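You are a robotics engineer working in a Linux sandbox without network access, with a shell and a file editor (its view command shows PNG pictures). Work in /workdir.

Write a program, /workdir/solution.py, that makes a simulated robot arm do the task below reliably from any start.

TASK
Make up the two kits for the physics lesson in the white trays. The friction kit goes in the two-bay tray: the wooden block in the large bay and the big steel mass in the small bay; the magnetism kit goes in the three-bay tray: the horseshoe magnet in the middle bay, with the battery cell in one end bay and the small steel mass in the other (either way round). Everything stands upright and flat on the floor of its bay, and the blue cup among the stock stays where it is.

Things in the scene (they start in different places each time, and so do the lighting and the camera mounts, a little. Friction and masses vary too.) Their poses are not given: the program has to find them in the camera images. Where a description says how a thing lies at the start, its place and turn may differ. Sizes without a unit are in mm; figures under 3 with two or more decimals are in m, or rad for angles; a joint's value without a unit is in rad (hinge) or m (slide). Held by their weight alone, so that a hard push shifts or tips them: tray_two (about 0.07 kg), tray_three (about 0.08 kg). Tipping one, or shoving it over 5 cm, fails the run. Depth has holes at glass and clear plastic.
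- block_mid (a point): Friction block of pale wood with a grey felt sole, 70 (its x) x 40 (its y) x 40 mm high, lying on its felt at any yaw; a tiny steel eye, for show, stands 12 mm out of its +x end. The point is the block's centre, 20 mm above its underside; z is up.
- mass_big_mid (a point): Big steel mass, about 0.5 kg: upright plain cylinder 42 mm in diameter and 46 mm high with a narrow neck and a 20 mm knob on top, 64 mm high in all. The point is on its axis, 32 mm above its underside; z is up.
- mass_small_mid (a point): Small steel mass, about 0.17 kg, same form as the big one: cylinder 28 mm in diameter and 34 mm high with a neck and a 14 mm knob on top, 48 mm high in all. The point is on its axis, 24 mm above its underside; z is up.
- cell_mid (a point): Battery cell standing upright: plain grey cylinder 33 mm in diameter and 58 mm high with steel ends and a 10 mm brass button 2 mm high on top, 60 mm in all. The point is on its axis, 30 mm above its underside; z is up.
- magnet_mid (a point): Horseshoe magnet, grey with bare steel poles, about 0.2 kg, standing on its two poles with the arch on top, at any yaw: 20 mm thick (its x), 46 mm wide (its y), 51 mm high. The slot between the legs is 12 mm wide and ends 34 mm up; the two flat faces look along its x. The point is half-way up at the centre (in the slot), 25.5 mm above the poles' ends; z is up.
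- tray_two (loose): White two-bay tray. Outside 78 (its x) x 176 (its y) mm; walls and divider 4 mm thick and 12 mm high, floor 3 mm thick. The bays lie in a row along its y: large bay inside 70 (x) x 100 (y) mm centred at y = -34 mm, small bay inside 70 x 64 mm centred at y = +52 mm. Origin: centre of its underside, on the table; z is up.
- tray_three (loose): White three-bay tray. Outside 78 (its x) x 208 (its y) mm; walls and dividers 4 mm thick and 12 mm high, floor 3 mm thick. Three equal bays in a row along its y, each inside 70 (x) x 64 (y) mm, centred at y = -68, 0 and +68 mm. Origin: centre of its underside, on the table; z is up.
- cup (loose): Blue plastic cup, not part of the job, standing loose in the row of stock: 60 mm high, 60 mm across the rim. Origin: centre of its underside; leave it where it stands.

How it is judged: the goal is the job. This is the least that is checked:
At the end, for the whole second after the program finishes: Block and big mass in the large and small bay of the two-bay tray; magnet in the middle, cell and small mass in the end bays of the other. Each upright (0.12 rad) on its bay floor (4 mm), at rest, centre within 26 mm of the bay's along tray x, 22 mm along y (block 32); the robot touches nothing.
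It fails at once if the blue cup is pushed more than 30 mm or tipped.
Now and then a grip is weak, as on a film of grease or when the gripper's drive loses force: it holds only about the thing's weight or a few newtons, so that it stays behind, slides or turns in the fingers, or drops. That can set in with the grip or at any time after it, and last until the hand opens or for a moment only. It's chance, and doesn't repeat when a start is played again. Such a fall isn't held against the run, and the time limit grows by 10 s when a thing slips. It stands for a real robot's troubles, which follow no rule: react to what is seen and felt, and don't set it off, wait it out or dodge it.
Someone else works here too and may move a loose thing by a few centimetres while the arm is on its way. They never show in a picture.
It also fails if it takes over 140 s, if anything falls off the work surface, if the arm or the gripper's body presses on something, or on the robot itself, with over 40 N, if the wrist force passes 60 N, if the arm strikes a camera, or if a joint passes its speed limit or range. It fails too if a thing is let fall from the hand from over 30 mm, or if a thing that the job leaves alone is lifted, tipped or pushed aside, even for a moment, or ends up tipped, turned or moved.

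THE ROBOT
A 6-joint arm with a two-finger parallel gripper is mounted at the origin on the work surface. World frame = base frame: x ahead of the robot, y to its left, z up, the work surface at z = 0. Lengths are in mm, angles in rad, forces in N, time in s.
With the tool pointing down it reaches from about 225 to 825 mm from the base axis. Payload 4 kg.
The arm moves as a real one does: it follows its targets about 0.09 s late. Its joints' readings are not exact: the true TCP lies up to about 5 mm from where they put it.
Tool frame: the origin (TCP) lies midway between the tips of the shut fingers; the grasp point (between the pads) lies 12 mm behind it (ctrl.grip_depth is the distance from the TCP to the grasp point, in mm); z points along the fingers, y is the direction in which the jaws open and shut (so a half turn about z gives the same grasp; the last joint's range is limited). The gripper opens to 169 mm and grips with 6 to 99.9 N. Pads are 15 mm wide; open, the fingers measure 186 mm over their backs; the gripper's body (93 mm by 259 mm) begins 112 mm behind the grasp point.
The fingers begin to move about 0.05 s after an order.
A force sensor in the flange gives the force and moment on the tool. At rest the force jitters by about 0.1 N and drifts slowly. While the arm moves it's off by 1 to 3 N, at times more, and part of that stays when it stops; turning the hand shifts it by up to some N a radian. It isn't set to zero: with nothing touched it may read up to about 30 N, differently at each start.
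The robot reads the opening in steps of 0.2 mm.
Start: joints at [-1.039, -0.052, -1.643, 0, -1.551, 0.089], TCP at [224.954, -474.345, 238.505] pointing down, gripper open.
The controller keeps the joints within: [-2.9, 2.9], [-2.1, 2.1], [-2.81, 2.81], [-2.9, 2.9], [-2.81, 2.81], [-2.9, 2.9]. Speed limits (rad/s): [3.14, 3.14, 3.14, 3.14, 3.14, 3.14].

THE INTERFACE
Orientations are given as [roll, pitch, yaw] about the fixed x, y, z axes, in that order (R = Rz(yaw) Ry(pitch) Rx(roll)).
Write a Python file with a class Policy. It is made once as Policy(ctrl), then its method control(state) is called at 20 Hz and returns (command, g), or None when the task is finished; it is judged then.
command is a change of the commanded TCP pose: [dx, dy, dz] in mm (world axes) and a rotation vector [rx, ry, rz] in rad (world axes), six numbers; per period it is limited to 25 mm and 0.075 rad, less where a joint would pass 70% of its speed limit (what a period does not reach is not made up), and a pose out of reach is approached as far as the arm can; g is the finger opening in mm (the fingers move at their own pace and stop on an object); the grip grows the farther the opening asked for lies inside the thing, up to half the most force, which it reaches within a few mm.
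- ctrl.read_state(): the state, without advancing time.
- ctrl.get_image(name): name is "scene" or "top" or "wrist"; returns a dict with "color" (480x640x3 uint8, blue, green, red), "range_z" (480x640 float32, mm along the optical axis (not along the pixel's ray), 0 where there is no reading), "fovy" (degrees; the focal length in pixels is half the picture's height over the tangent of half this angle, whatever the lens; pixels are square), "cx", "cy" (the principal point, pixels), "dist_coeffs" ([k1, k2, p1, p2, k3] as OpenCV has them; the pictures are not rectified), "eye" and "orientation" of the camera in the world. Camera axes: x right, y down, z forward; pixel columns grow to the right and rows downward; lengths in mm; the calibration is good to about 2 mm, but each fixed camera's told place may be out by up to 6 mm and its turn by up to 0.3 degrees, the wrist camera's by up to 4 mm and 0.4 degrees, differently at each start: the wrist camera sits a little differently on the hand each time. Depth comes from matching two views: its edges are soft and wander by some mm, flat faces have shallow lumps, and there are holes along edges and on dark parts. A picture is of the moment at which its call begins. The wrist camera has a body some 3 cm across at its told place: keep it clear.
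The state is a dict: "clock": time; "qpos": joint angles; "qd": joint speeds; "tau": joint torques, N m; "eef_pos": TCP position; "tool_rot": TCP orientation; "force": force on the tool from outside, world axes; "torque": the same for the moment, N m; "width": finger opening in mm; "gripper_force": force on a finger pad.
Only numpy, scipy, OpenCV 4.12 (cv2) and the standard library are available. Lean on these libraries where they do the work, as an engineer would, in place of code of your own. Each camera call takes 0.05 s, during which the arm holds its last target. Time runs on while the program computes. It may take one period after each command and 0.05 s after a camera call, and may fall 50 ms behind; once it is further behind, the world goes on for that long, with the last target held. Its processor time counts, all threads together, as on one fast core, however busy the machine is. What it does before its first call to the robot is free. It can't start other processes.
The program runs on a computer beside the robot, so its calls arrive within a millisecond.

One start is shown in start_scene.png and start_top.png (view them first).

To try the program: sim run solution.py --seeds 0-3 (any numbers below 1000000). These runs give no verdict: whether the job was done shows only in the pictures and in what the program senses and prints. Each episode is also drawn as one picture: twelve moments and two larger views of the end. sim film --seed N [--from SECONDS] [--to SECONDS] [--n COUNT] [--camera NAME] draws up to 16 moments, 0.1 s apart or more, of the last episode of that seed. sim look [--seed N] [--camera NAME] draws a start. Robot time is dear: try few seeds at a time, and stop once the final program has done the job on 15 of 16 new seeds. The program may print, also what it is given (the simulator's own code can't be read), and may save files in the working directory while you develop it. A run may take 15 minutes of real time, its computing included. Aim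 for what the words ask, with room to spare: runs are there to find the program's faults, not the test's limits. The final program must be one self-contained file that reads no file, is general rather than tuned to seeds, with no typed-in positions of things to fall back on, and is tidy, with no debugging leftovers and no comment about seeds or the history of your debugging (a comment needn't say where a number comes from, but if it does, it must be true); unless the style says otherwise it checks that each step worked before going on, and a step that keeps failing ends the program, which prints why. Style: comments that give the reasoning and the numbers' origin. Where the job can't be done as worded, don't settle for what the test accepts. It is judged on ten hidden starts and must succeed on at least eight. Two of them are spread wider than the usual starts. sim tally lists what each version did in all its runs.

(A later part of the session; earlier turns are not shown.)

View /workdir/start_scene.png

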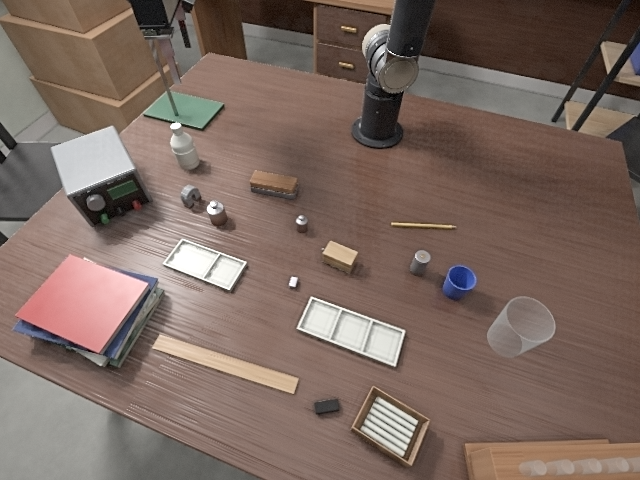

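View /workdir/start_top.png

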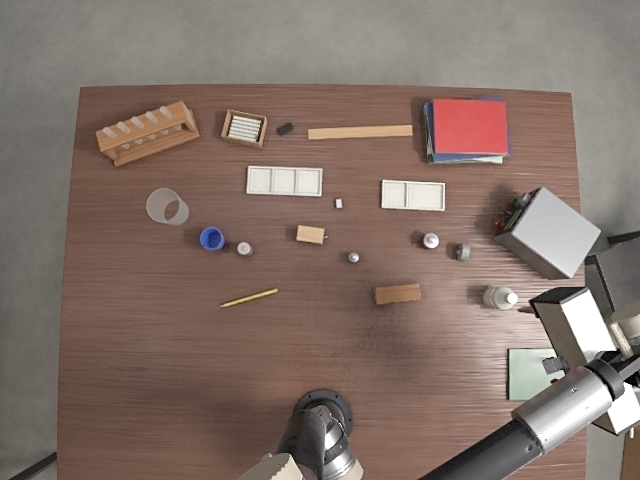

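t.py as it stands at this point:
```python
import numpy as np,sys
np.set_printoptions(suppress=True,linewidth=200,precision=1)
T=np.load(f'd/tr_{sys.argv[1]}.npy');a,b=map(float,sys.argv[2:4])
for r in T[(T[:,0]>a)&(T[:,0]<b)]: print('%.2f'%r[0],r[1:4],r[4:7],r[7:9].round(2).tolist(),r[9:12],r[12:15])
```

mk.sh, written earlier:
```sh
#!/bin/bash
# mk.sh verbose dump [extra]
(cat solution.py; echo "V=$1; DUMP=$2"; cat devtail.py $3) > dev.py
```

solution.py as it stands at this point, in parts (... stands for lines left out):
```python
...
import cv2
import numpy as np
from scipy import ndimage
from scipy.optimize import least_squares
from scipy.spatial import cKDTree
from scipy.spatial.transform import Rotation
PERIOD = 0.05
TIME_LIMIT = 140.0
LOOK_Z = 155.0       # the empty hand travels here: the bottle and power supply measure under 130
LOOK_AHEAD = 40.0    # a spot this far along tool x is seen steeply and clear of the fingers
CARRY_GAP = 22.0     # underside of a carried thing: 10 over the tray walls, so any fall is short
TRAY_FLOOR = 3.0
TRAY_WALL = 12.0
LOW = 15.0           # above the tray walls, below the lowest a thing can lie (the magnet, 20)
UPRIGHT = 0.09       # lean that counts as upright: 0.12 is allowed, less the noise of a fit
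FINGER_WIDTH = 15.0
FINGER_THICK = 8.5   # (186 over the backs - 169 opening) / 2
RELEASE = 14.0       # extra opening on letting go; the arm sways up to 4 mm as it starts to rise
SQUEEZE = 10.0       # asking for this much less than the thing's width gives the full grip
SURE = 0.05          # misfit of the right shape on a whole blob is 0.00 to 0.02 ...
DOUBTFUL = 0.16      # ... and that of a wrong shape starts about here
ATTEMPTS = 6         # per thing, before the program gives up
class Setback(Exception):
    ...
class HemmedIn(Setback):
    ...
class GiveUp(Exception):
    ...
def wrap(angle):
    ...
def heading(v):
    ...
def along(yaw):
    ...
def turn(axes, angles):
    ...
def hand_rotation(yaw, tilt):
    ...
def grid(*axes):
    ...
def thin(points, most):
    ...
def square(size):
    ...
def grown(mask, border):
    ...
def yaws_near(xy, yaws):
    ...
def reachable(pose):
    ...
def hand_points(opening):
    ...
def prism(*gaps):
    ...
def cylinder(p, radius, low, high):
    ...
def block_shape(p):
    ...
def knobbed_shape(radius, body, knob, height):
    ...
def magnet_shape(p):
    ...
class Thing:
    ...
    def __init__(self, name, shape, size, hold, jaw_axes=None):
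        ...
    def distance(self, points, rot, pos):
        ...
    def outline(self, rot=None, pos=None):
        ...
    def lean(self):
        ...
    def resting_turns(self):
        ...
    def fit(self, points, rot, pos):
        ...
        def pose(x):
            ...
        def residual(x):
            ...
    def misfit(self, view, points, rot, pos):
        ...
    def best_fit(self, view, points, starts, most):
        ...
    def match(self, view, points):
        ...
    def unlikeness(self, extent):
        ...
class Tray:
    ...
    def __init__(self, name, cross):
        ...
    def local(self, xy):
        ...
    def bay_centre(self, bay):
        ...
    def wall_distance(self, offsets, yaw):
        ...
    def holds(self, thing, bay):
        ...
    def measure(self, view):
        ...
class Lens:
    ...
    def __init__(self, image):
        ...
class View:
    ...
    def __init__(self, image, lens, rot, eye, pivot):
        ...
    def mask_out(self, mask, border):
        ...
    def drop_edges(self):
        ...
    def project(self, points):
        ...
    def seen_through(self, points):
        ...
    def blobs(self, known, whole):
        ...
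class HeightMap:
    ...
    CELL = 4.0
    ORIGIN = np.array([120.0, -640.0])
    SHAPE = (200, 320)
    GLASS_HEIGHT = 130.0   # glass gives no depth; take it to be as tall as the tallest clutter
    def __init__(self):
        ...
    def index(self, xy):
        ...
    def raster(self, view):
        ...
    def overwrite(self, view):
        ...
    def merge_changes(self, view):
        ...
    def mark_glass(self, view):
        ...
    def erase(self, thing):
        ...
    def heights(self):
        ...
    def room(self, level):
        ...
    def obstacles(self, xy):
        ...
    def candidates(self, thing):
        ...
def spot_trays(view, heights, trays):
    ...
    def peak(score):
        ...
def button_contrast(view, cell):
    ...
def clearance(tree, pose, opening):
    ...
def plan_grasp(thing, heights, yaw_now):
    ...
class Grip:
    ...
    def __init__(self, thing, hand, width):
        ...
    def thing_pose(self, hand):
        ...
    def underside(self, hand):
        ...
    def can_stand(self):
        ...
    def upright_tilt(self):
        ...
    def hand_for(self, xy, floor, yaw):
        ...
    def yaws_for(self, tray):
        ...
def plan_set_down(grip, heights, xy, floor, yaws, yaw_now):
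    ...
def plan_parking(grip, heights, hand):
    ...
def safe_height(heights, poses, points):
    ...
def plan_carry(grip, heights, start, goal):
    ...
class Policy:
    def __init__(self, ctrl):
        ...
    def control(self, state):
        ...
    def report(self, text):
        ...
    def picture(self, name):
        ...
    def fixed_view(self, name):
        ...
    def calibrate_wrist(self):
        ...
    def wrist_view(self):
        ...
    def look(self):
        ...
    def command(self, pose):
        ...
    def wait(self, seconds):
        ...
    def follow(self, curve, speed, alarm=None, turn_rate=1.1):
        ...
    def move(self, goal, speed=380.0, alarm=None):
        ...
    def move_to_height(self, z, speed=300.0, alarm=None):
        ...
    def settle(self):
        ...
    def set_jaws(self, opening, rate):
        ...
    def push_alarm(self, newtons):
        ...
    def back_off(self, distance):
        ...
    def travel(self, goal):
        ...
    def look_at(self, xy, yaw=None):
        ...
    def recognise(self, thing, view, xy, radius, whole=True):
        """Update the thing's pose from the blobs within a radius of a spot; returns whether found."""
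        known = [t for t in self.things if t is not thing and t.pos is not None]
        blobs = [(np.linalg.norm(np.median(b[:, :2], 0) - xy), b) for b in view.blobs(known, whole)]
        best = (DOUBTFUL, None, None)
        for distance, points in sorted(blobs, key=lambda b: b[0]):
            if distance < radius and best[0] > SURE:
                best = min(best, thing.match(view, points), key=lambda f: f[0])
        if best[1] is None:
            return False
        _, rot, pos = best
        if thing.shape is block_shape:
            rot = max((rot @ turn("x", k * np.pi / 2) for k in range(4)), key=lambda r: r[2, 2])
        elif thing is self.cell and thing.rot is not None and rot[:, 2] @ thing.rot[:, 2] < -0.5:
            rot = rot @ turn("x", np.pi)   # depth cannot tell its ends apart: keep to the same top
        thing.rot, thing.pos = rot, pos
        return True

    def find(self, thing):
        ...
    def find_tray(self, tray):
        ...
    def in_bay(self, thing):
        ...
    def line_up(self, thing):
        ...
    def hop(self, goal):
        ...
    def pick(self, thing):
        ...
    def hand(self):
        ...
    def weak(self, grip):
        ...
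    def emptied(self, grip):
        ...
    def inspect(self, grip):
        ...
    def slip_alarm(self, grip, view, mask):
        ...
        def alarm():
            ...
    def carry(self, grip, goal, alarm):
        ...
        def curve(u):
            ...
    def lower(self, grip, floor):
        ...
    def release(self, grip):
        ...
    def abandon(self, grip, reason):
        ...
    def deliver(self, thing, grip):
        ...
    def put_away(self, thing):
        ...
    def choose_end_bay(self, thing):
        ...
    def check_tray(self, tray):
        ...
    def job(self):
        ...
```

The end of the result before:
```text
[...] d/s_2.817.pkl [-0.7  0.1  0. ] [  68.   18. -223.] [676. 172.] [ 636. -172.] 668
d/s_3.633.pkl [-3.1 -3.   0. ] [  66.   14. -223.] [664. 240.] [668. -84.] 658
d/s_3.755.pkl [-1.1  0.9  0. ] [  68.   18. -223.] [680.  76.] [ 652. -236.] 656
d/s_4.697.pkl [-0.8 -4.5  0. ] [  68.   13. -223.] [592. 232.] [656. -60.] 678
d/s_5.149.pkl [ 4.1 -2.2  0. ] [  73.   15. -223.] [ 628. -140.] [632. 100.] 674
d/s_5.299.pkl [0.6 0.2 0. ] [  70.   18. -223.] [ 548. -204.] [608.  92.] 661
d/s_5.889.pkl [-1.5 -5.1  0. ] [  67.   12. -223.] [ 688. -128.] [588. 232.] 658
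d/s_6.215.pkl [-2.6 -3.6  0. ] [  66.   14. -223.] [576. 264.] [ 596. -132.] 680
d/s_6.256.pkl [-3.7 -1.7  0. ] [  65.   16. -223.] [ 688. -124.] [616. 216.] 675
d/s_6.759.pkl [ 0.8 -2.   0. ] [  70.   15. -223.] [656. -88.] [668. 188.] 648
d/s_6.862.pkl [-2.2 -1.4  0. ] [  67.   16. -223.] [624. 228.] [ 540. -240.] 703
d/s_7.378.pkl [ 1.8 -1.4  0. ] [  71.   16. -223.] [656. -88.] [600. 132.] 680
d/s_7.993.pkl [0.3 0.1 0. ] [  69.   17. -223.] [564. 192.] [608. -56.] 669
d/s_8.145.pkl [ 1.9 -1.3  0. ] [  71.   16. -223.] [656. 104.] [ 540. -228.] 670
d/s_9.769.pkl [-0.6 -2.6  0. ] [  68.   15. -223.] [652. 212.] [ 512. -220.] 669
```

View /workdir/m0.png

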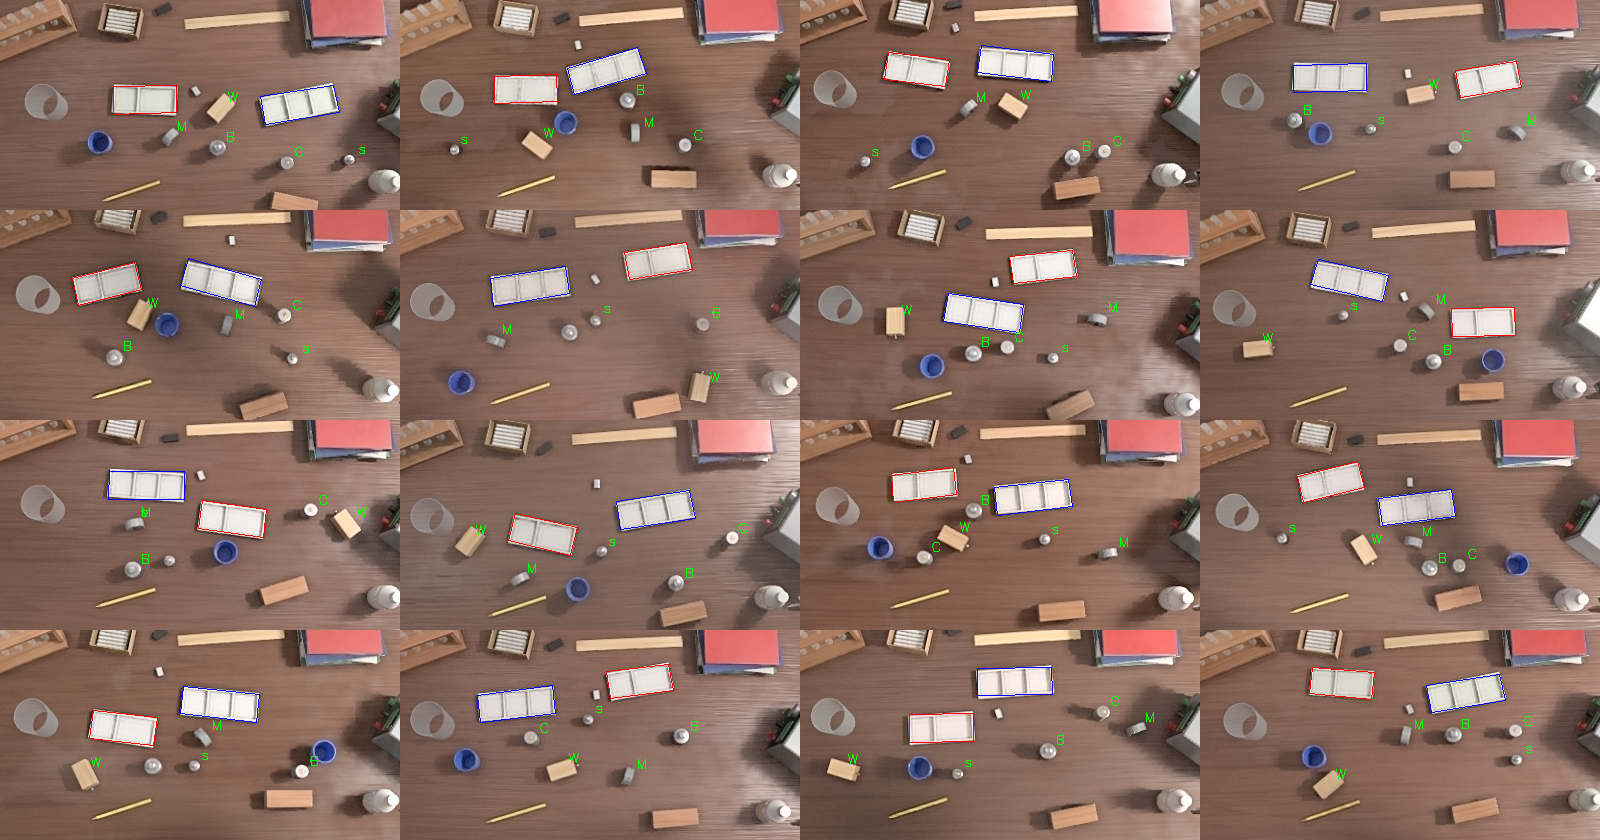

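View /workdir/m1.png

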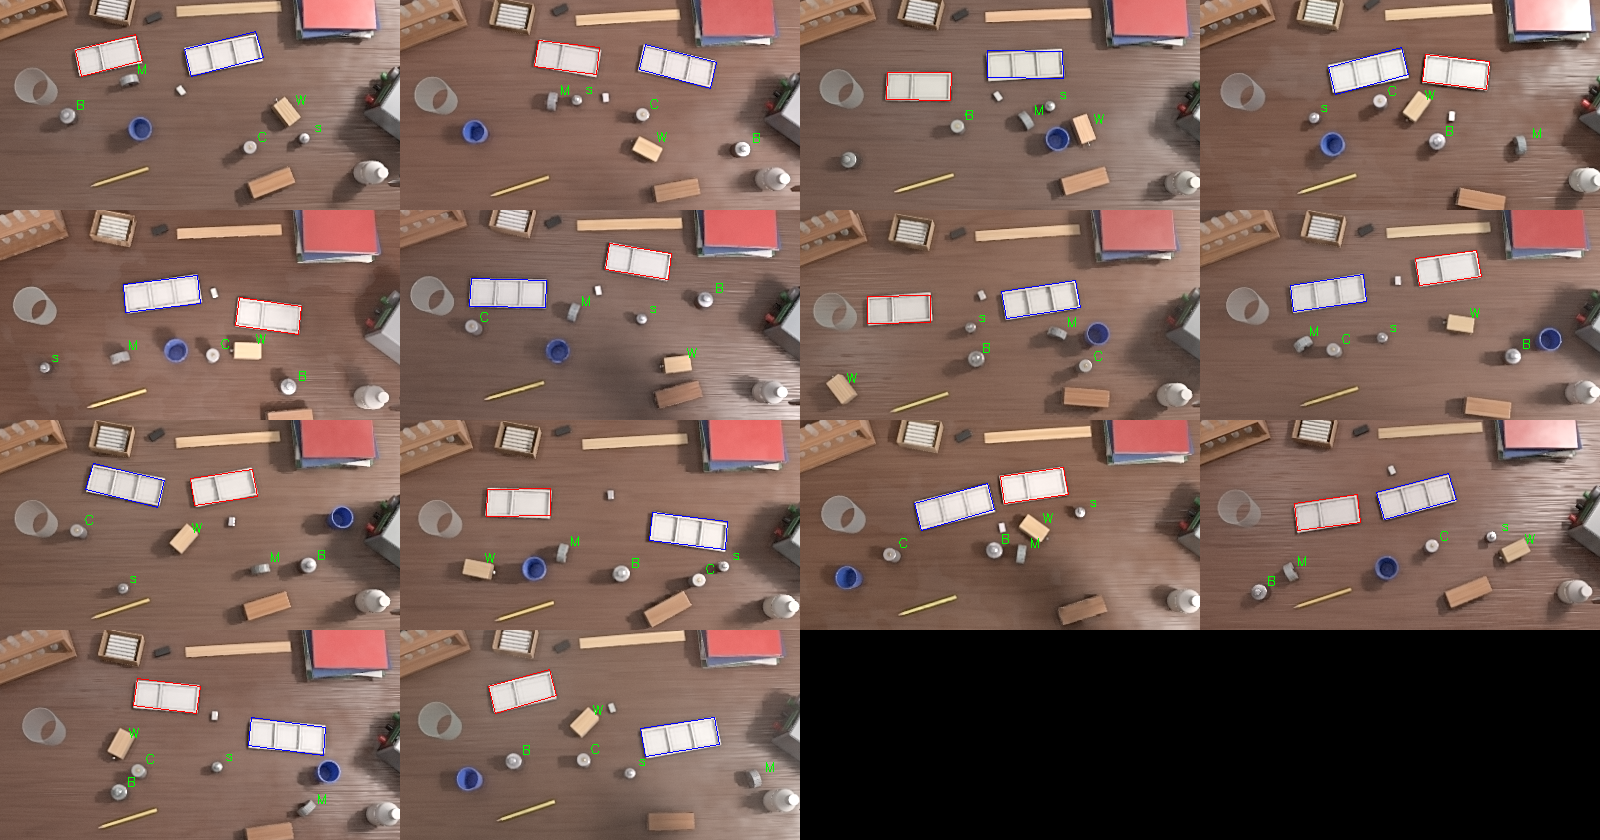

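```bash
cd /workdir; python3 - <<'E'
s=open('solution.py').read()
def rep(a,b):
    global s
    assert s.count(a)==1,(s.count(a),a); s=s.replace(a,b)
rep('''                best = min(best, thing.match(view, points), key=lambda f: f[0])
''','''                fit = thing.match(view, points)
                if fit[0] < best[0] and (fit[0] < SURE or all(
                        rival.match(view, points)[0] > fit[0] for rival in self.things if rival is not thing)):
                    best = fit
''')
rep('''        """Update the thing's pose from the blobs within a radius of a spot; returns whether found."""''','''        """Update the thing's pose from the blobs within a radius of a spot; returns whether found.

        A fit that is less than sure counts only if no other thing's shape does better.
        """''')
open('solution.py','w').write(s)
E
cat > drop.py <<'E'

# ---- test harness: open the jaws in mid-carry at a chosen distance from the goal
_Dev=Policy
class Policy(_Dev):
    def carry(s,g,goal,alarm):
        t=g.thing
        def a():
            if t.name in DROP and not hasattr(t,'done') and np.linalg.norm(s.state['eef_pos'][:2]-goal[:2])<DROP[t.name]:
                t.done=1; s.back=(s.state['clock']+.2,s.opening); s.opening=g.width+3; s.report('DROP: '+t.name)
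            return alarm()
        return (yield from _Dev.carry(s,g,goal,a))
    back=None
    def control(s,st):
        if s.back and st['clock']>s.back[0]: s.opening=s.back[1]; s.back=None
        return _Dev.control(s,st)
    def put_away(s,t):
        if t.name in DROP: return (yield from _Dev.put_away(s,t))
        return True
    def check_tray(s,tr):
        return []
        yield
E
./mk.sh 1 1 topple.py; echo "ONLY=1;TOPPLE={'cell':(-0.4,0.9),'magnet':(0.3,0.8),'small mass':(1.9,0.95)}" >> dev.py; cp dev.py dev_t.py
./mk.sh 0 1 drop.py; echo "DROP={'cell':62,'magnet':66,'small mass':70,'block':70,'big mass':66}" >> dev.py; cp dev.py dev_d.py
sim run dev_t.py --seeds 6;  sim run dev_d.py --seeds 7-8
```

```text
seed 6: ran (88.18 s, 0.68 s of it while the program computed)
  peaks (forces smoothed over 0.04 s; joint_speed as a share of its limit): {'wrist_N': 7.25, 'joint_speed': 0.68}
  printed:
    tag 5.57
    cal [ 0.1 -2.4 -0. ]
    [  6.0 s]  see magnet True [471.7  20.3  25.5] lean 0.03
    [  7.4 s]  see magnet True [469.1  18.7  25.7] lean 0.00
    [ 14.4 s]  back_off 0.0 z 21.9 meas 23.2
    [ 15.9 s] TOPPLED: magnet
    [ 18.2 s]  see magnet True [501.8 -27.6   9.8] lean 1.57
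    [ 19.4 s]  see magnet True [502.8 -26.8   9.6] lean 1.58
    [ 21.9 s]  held magnet [-0.4 -1.1 -2.5]->[ 0.1 -0.7 -2.8] tilt -1.01 n 4135 under 21.8 w 45.4 F 50
    [ 21.9 s]  carry [502.68 -26.84  30.21   0.29   0.58] -> [613.67 -27.64  27.07  -1.33  -1.01]
    [ 25.4 s]  carried True z 47
    [ 26.1 s]  held magnet [ 0.1 -0.7 -2.8]->[-0.3 -0.6 -2.8] tilt -1.01 n 4180 under 22.0 w 45.4 F 50
    [ 27.5 s]  back_off 0.0 z 26.6 meas 28.3
    [ 31.1 s]  see magnet True [614.9 -24.1  28.5] lean 0.01
    [ 31.1 s] the magnet stands in its bay
    [ 32.8 s]  see cell True [ 541.2 -168.8   29.7] lean 0.01
    [ 33.7 s]  see cell True [ 540.6 -167.8   29.8] lean 0.00
    [ 41.1 s]  back_off 0.0 z 23.2 meas 24.8
    [ 42.6 s] TOPPLED: cell
    [ 45.0 s]  see cell True [ 548.5 -186.5   16.4] lean 1.58
    [ 46.4 s]  see cell True [ 548.1 -186.9   16.6] lean 1.58
    button 0.006
    [ 48.5 s]  see cell True [ 550.4 -188.3   16.5] lean 1.57
    [ 51.3 s]  held cell [ 2.1 -0.1 -9.2]->[ 2.  -0.4 -9.1] tilt -0.79 n 4012 under 21.7 w 32.0 F 50
    [ 51.3 s]  carry [ 544.44 -183.03   33.61   -0.72    0.78] -> [634.59 -96.75  25.21  -0.81  -0.79]
    [ 53.9 s]  carried True z 47
    [ 54.6 s]  held cell [ 2.  -0.4 -9.1]->[ 1.9 -0.5 -9.1] tilt -0.81 n 4045 under 23.6 w 32.4 F 30
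    [ 56.1 s]  back_off 0.0 z 24.1 meas 25.3
    [ 59.5 s]  see cell True [631.5 -93.8  32.7] lean 0.01
    [ 59.5 s] the cell stands in its bay
    [ 61.2 s]  see small mass True [461.9  92.7  24.1] lean 0.01
    [ 62.2 s]  see small mass True [459.1  93.2  24.3] lean 0.03
    [ 70.5 s]  back_off 0.0 z 18.8 meas 19.7
    [ 72.1 s] TOPPLED: small mass
    [ 74.5 s]  see small mass True [494.  156.1  13.3] lean 1.58
    [ 75.9 s]  see small mass True [494.5 157.5  13.2] lean 1.59
    [ 78.5 s]  held small mass [  2.7   0.3 -10.4]->[  2.7  -0.7 -10.2] tilt -0.80 n 1947 under 21.3 w 26.9 F 50
    [ 78.5 s]  carry [499.6  150.12  30.93   2.18   0.79] -> [602.87  43.08  18.07   0.77  -0.8 ]
    [ 81.8 s]  carried True z 39
    [ 82.0 s]  held small mass [  2.7  -0.7 -10.2]->[  2.4  -0.6 -10.2] tilt -0.81 n 1885 under 27.6 w 26.9 F 50
    [ 83.4 s]  back_off 0.0 z 18.2 meas 18.9
    [ 86.8 s]  see small mass True [599.4  39.4  27.2] lean 0.03
    [ 86.8 s] the small mass stands in its bay
    [ 86.8 s] both kits are made up
    {'magnet': [0.4, 2.7, 0.01], 'cell': [0.1, -1.6, 0.01], 'small mass': [1.0, -1.4, 0.03]}
seed 6 drawn, picture: /workdir/pics/film_39_6.png
1 run
seed 7: ran (31.43 s, 0.13 s of it while the program computed)
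  peaks (forces smoothed over 0.04 s; joint_speed as a share of its limit): {'wrist_N': 26.7, 'joint_speed': 0.32}
  printed:
    tag 3.09
    cal [ 0.3 -0.3 -0. ]
    [ 14.8 s] DROP: big mass
    [ 15.2 s]  held big mass [ -0.3  -0.2 -13.9]->[ 3.3  0.7 -2. ] tilt 0.11 n 3603 under 8.1 w 41.9 F 49
    [ 15.9 s]  carried True z 56
    [ 20.3 s] the big mass stands in its bay
    [ 28.7 s] DROP: block
    [ 28.9 s]  carried False z 81
    [ 29.1 s]  held block None w 37.1 F 0
    [ 30.1 s] giving up: the block cannot be lowered far enough to let go
    {'big mass': [1.1, -2.4, 0.01]}
seed 8: ran (123.66 s, 1.71 s of it while the program computed)
  peaks (forces smoothed over 0.04 s; joint_speed as a share of its limit): {'wrist_N': 11.62, 'joint_speed': 0.61}; upsets: ['block was moved 16 mm at 6.4 s']
  printed:
    tag 0.30
    cal [ 1.   0.1 -0. ]
    [ 13.0 s] DROP: big mass
    [ 13.3 s]  held big mass [  0.4  -1.  -14.2]->[ 5.3  0.2 -1.2] tilt 0.12 n 3808 under 7.2 w 41.9 F 49
    [ 14.8 s] big mass: the grip does not hold it up
    [ 16.2 s]  see big mass True [623.5 192.   39.7] lean 0.29
    [ 18.9 s]  see big mass True [621.  190.9  40. ] lean 0.28
    [ 28.1 s] the big mass stands in its bay
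    [ 37.9 s] DROP: block
    [ 38.2 s]  held block [ 0.3 -0.8 -6. ]->[-13.8  -2.1   7.8] tilt -0.23 n 4632 under 1.0 w 39.5 F 50
    [ 40.2 s] block: the grip does not hold it up
    [ 41.7 s]  see block True [620.2  78.2  30.1] lean 0.23
    [ 42.7 s]  see block True [621.1  77.   30.3] lean 0.23
    [ 45.7 s]  held block [ 0.9  0.6 -5.9]->[ 7.1 -0.9 -4.6] tilt -0.23 n 7364 under 20.4 w 39.9 F 49
    [ 51.2 s] the block stands in its bay
    [ 58.7 s] DROP: magnet
    [ 59.0 s]  held magnet None w 19.0 F 50
    [ 60.6 s] magnet: it slipped out of the hand
    [ 63.1 s]  see magnet True [ 597.1 -196.5   27.9] lean 0.13
    [ 71.1 s] the magnet stands in its bay
    [ 77.5 s] DROP: cell
    [ 77.8 s]  held cell [  0.2  -0.5 -10. ]->[22.4  3.3 13. ] tilt 0.31 n 3134 under 4.7 w 29.8 F 0
    [ 79.8 s] cell: the grip does not hold it up
    [ 81.2 s]  see cell True [ 650.3 -165.7   24. ] lean 1.40
    [ 82.7 s]  see cell True [ 651.3 -165.8   24.3] lean 1.40
    button 0.265
    [ 95.4 s] the cell stands in its bay
    [105.0 s] DROP: small mass
    [105.3 s]  held small mass [  0.2  -0.2 -11.3]->[11.8  0.  16.7] tilt -0.12 n 1658 under 2.8 w 24.7 F 0
    [107.5 s] small mass: the grip does not hold it up
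    [109.0 s]  see small mass True [ 631.2 -272.9   16.4] lean 1.59
    [110.6 s]  see small mass True [ 630.7 -273.6   16.3] lean 1.57
    [122.3 s] the small mass stands in its bay
    [122.3 s] both kits are made up
    {'big mass': [-1.1, -1.0, 0.02], 'block': [-1.6, -6.4, 0.0], 'magnet': [0.5, -0.9, 0.02], 'cell': [0.9, 0.2, 0.0], 'small mass': [-3.1, -0.1, 0.03]}
seed 7 drawn, picture: /workdir/pics/film_41_7.png
seed 8 drawn, picture: /workdir/pics/film_41_8.png
2 run
```

```bash
cd /workdir; python3 t.py 3.09 28.4 30.2; python3 t.py 3.09 14.7 17.5; sim film --seed 7 --from 23 --to 30.5 --n 12 --camera scene
```

View /workdir/pics/film_41_7.png

```text
28.43 [457.2 210.7  79.4] [463.7 198.4  81.3] [1.49, 0.0] [ -2.5 -15.9   1.9] [39.7 49.6 30. ]
28.48 [458.9 206.4  79.1] [467.3 191.6  81.3] [1.49, 0.0] [-8.9 -3.4  0.9] [39.7 49.6 30. ]
28.58 [466.5 189.5  79.5] [475.6 178.5  81.3] [1.48, 0.0] [ -2.6 -14.5   3.2] [39.7 49.6 30. ]
28.63 [468.4 185.4  78.7] [480.4 172.4  81.3] [1.47, 0.0] [-8.7 -2.9 -1.1] [39.7 49.6 30. ]
28.73 [477.6 169.5  78.5] [491.2 161.3  81.3] [1.46, 0.0] [ -7.4 -17.5   3.1] [39.7 49.6 30. ]
28.78 [482.3 167.3  78.4] [497.3 156.6  81.3] [1.45, 0.0] [-7.7 -3.7 -0.5] [39.7 49.6 42.7]
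28.88 [496.  154.6  79. ] [510.7 148.7  81.3] [1.44, 0.0] [ -2.8 -15.4   2.8] [42.3  0.  42.7]
28.93 [501.3 153.2  78.9] [510.7 148.7  81.3] [1.44, 0.0] [ -3.7 -12.2   1.1] [42.6  0.  42.7]
28.98 [508.  149.9  79. ] [510.7 148.7  81.3] [1.44, 0.0] [ -2.9 -11.7   1.7] [42.6  0.  30. ]
29.03 [510.6 146.8  79.1] [510.7 148.7  81.3] [1.44, 0.0] [ -1.1 -15.6   1.6] [42.6  0.  30. ]
29.08 [510.7 147.8  78.9] [510.7 148.7  81.3] [1.44, 0.0] [ -3.1 -11.9   1. ] [37.1  0.  30. ]
29.18 [510.  148.3  78.9] [510.7 148.7  80.3] [1.44, 0.0] [ -3.4 -11.5   1.3] [30.9  0.  30. ]
29.23 [509.2 148.3  78.7] [510.7 148.7  78. ] [1.44, 0.0] [ -3.6 -11.4   1. ] [30.4  0.  30. ]
29.28 [509.4 148.5  78. ] [510.7 148.7  74.8] [1.44, 0.0] [ -5.1 -11.5   1.7] [30.2  0.  30. ]
29.33 [510.6 148.8  76.5] [510.7 148.7  71.5] [1.44, 0.0] [ -4.1 -11.8   2.7] [30.  0. 30.]
29.38 [511.3 149.   73.5] [510.7 148.7  68.2] [1.44, 0.0] [ -3.6 -11.4   2.1] [30.  0. 30.]
29.43 [511.2 149.   70. ] [510.7 148.7  64.9] [1.44, 0.0] [ -3.3 -11.4   1.4] [30.  0. 30.]
29.48 [510.7 148.6  66.3] [510.7 148.7  61.7] [1.44, 0.0] [ -3.5 -11.2   1.9] [30.  0. 30.]
29.53 [510.1 148.3  62.6] [510.7 148.7  58.4] [1.44, 0.0] [ -3.8 -11.8   1.3] [30.  0. 30.]
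29.58 [510.  148.1  59. ] [510.7 148.7  55.1] [1.44, 0.0] [ -4.4 -12.3   1.2] [30.  0. 30.]
29.63 [510.  148.   55.5] [510.7 148.7  51.8] [1.44, 0.0] [ -4.5 -11.9   1.5] [30.  0. 30.]
29.68 [509.9 147.9  52. ] [510.7 148.7  48.5] [1.44, 0.0] [ -4.9 -11.4   1. ] [30.  0. 30.]
29.73 [509.9 147.8  48.6] [510.7 148.7  45.2] [1.44, 0.0] [ -4.3 -12.1   1.4] [30.  0. 30.]
29.78 [509.9 147.8  45.3] [510.7 148.7  41.9] [1.44, 0.0] [ -4.1 -11.8   1.5] [30.  0. 30.]
29.83 [509.9 147.7  42. ] [510.7 148.7  38.8] [1.44, 0.0] [ -4.5 -11.6   1.4] [30.  0. 30.]
29.88 [510.2 147.8  40.4] [510.7 148.7  36.7] [1.44, 0.0] [-10.3 -12.2  24.1] [30.  11.5 30. ]
29.93 [510.2 147.8  40.3] [510.7 148.7  42.7] [1.44, 0.0] [-13.  -12.1  29.6] [30.  14.4 30. ]
29.98 [510.2 147.8  40.5] [510.7 148.7  42.7] [1.44, 0.0] [ -9.5 -11.2  15.6] [30.   7.1 30. ]
30.03 [510.3 147.8  40.6] [510.7 148.7  42.7] [1.44, 0.0] [ -8.1 -10.7  12.3] [30.   5.6 30. ]
30.08 [510.2 147.8  40.6] [510.7 148.7  42.7] [1.44, 0.0] [ -7.8 -10.8  12.1] [30.   5.5 30. ]
30.13 [510.2 147.8  40.6] [510.7 148.7  42.7] [1.44, 0.0] [ -7.9 -10.5  11.9] [30.   5.5 30. ]
14.75 [558.6 146.6  38.3] [556.2 165.1  40.5] [-0.65, 0.0] [  3.4 -14.2  -5.2] [41.2 49.9 32. ]
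14.85 [554.1 163.9  38.1] [552.8 180.5  40.5] [-0.64, 0.0] [ 1.4 -6.6 -5. ] [41.2 49.9 32. ]
14.90 [553.3 169.6  38.2] [551.1 188.2  40.5] [-0.64, 0.0] [  3.5 -14.3  -4.3] [41.2 50.  44.2]
15.00 [550.2 186.6  39.3] [547.5 203.7  40.5] [-0.64, 0.0] [ -0.1 -11.3  -0.3] [43.7  2.1 44.2]
15.05 [550.4 192.5  39.7] [547.5 203.7  40.5] [-0.64, 0.0] [  4.3 -11.9   2.2] [44.1  1.1 32. ]
15.10 [548.  200.3  39.9] [547.5 203.7  40.5] [-0.64, 0.0] [ 1.6 -7.3  2.5] [44.1  0.  32. ]
15.15 [548.1 204.2  39.4] [547.5 203.7  40.5] [-0.64, 0.0] [ 4.4 -5.5 -1.1] [41.9 48.8 32. ]
15.20 [547.9 204.5  39.3] [547.5 203.7  40.5] [-0.64, 0.0] [ 2.6 -8.9  1. ] [41.9 48.9 32. ]
15.30 [547.9 204.5  39.3] [547.5 203.7  41.8] [-0.64, 0.0] [ 3.1 -8.4  0.7] [41.9 48.8 32. ]
15.35 [547.4 204.2  39.4] [547.5 203.7  45. ] [-0.64, 0.0] [ 3.1 -8.9 -2.6] [41.9 48.7 32. ]
15.40 [545.9 203.5  39.8] [547.5 203.7  49.3] [-0.64, 0.0] [ 1.9 -8.6 -5.6] [41.9 48.6 32. ]
15.45 [544.2 202.5  41.5] [547.5 203.7  53.1] [-0.64, 0.0] [ 1.8 -8.2 -6.8] [41.9 48.6 32. ]
15.50 [543.1 201.9  44.8] [547.5 203.7  55.3] [-0.64, 0.0] [ 0.  -9.3 -5. ] [41.9 48.7 32. ]
15.55 [544.2 202.1  48.3] [547.5 203.7  55.6] [-0.64, 0.0] [ 1.7 -9.3 -3.2] [41.9 48.7 32. ]
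15.60 [545.6 202.4  50.8] [547.2 204.8  55.6] [-0.64, 0.0] [ 1.3 -8.9 -3.6] [41.9 48.7 32. ]
15.65 [546.5 202.9  52.1] [546.2 208.1  55.6] [-0.64, 0.02] [  2.1 -10.5  -5.9] [41.9 48.6 32. ]
15.70 [546.2 204.6  53.5] [544.7 213.   55.6] [-0.64, 0.04] [  2.6 -10.5  -4.3] [41.9 48.6 32. ]
15.75 [544.8 207.7  54.3] [543.  218.7  55.6] [-0.64, 0.06] [  1.1 -10.7  -4.4] [41.9 48.7 32. ]
15.80 [543.6 212.2  54.5] [541.4 224.2  55.6] [-0.64, 0.08] [ 1.7 -9.5 -5. ] [41.9 48.6 32. ]
15.85 [542.7 217.1  54.5] [540.1 228.5  55.6] [-0.64, 0.1] [ 1.8 -9.4 -3.8] [41.9 48.6 32. ]
15.90 [542.5 222.4  54.5] [539.4 231.   55.6] [-0.64, 0.11] [ 3.6 -7.3 -4.9] [41.9 48.6 32. ]
15.95 [541.7 226.1  54.5] [539.2 231.4  55.6] [-0.64, 0.11] [ 2.2 -8.6 -4.1] [41.9 48.6 32. ]
16.00 [540.7 228.   54.3] [539.2 231.4  55.6] [-0.64, 0.11] [ 2.3 -8.3 -4.2] [41.9 48.6 32. ]
16.05 [540.  228.8  54.1] [539.2 231.4  55.6] [-0.64, 0.11] [ 1.8 -9.7 -4.1] [41.9 48.6 32. ]
16.10 [539.5 229.1  53.9] [539.2 231.4  55.6] [-0.64, 0.11] [ 1.5 -9.5 -4.3] [41.9 48.6 32. ]
16.15 [539.2 229.4  53.8] [539.2 231.4  55.6] [-0.64, 0.11] [ 2.1 -9.1 -4.3] [41.9 48.6 32. ]
16.32 [538.9 229.8  53.6] [539.1 231.2  55.6] [-0.64, 0.11] [ 2.1 -9.4 -4.9] [41.9 48.6 32. ]
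16.38 [538.9 229.8  53.7] [538.8 230.9  55.6] [-0.64, 0.1] [ 2.3 -9.2 -4.2] [41.9 48.6 32. ]
16.43 [539.  229.6  53.7] [538.7 230.6  55.6] [-0.64, 0.1] [ 2.8 -9.8 -4.7] [41.9 48.6 32. ]
16.48 [539.2 229.4  53.7] [538.7 230.6  55.6] [-0.64, 0.1] [ 2.4 -9.6 -4.9] [41.9 48.6 32. ]
16.52 [538.9 229.6  53.6] [538.7 230.6  55.2] [-0.64, 0.1] [ 2.4 -9.2 -4.3] [41.9 48.6 32. ]
16.57 [538.7 230.   53.2] [538.7 230.6  54. ] [-0.64, 0.1] [ 2.1 -9.1 -3.9] [41.9 48.6 32. ]
16.62 [538.4 230.4  52.5] [538.7 230.6  52.5] [-0.64, 0.1] [ 1.9 -9.3 -4.6] [41.9 48.6 32. ]
16.68 [538.2 230.8  51.6] [538.7 230.6  50.9] [-0.64, 0.1] [ 2.7 -9.1 -4.4] [41.9 48.6 32. ]
16.73 [538.1 231.1  50.6] [538.7 230.6  49.3] [-0.64, 0.1] [ 2.1 -8.6 -4.5] [41.9 48.6 32. ]
16.77 [538.2 230.8  49.6] [538.7 230.6  47.7] [-0.64, 0.1] [ 2.5 -9.4 -4.4] [41.9 48.6 32. ]
16.82 [538.3 230.7  48.1] [538.7 230.6  46.1] [-0.64, 0.1] [ 2.7 -9.3 -4.2] [41.9 48.6 32. ]
16.88 [538.3 230.6  46.5] [538.7 230.6  44.5] [-0.64, 0.1] [ 2.4 -9.5 -4.3] [41.9 48.6 32. ]
16.93 [538.2 230.5  44.6] [538.7 230.6  42.9] [-0.64, 0.1] [ 1.5 -8.9 -4.6] [41.9 48.6 32. ]
16.98 [538.1 230.4  42.8] [538.7 230.6  41.4] [-0.64, 0.1] [ 1.8 -9.5 -4.3] [41.9 48.6 32. ]
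17.02 [538.  230.3  41. ] [538.7 230.6  40.3] [-0.64, 0.1] [ 2.1 -9.4 -4.8] [41.9 48.6 32. ]
17.07 [537.9 230.2  39.5] [538.7 230.6  40. ] [-0.64, 0.1] [ 2.3 -8.8 -4.8] [41.9 48.6 32. ]
17.12 [537.7 230.   38.5] [538.7 230.6  39.8] [-0.64, 0.1] [ 2.  -8.9 -5.1] [41.9 48.6 32. ]
17.18 [537.8 229.9  38. ] [538.7 230.6  39.4] [-0.64, 0.1] [ 1.6 -9.3 -4.3] [41.9 48.6 32. ]
17.23 [537.9 229.9  37.7] [538.7 230.6  38.9] [-0.64, 0.1] [ 1.8 -8.7 -3.9] [41.9 48.6 32. ]
17.27 [538.  229.8  37.2] [538.7 230.6  38.3] [-0.64, 0.1] [ 2.3 -9.3 -4.2] [41.9 48.6 32. ]
17.32 [538.1 229.7  36.7] [538.7 230.6  37.8] [-0.64, 0.1] [ 2.2 -9.2 -4.1] [41.9 48.6 32. ]
17.38 [538.1 229.6  36.1] [538.7 230.6  37.2] [-0.64, 0.1] [ 1.7 -9.1 -4.1] [41.9 48.6 32. ]
17.43 [538.1 229.5  35.5] [538.7 230.6  36.6] [-0.64, 0.1] [ 2.  -9.3 -4.3] [41.9 48.6 32. ]
17.48 [538.1 229.4  34.9] [538.7 230.6  36.1] [-0.64, 0.1] [ 1.8 -9.7 -4.4] [41.9 48.6 32. ]
picture: /workdir/pics/part_1_7.png
```

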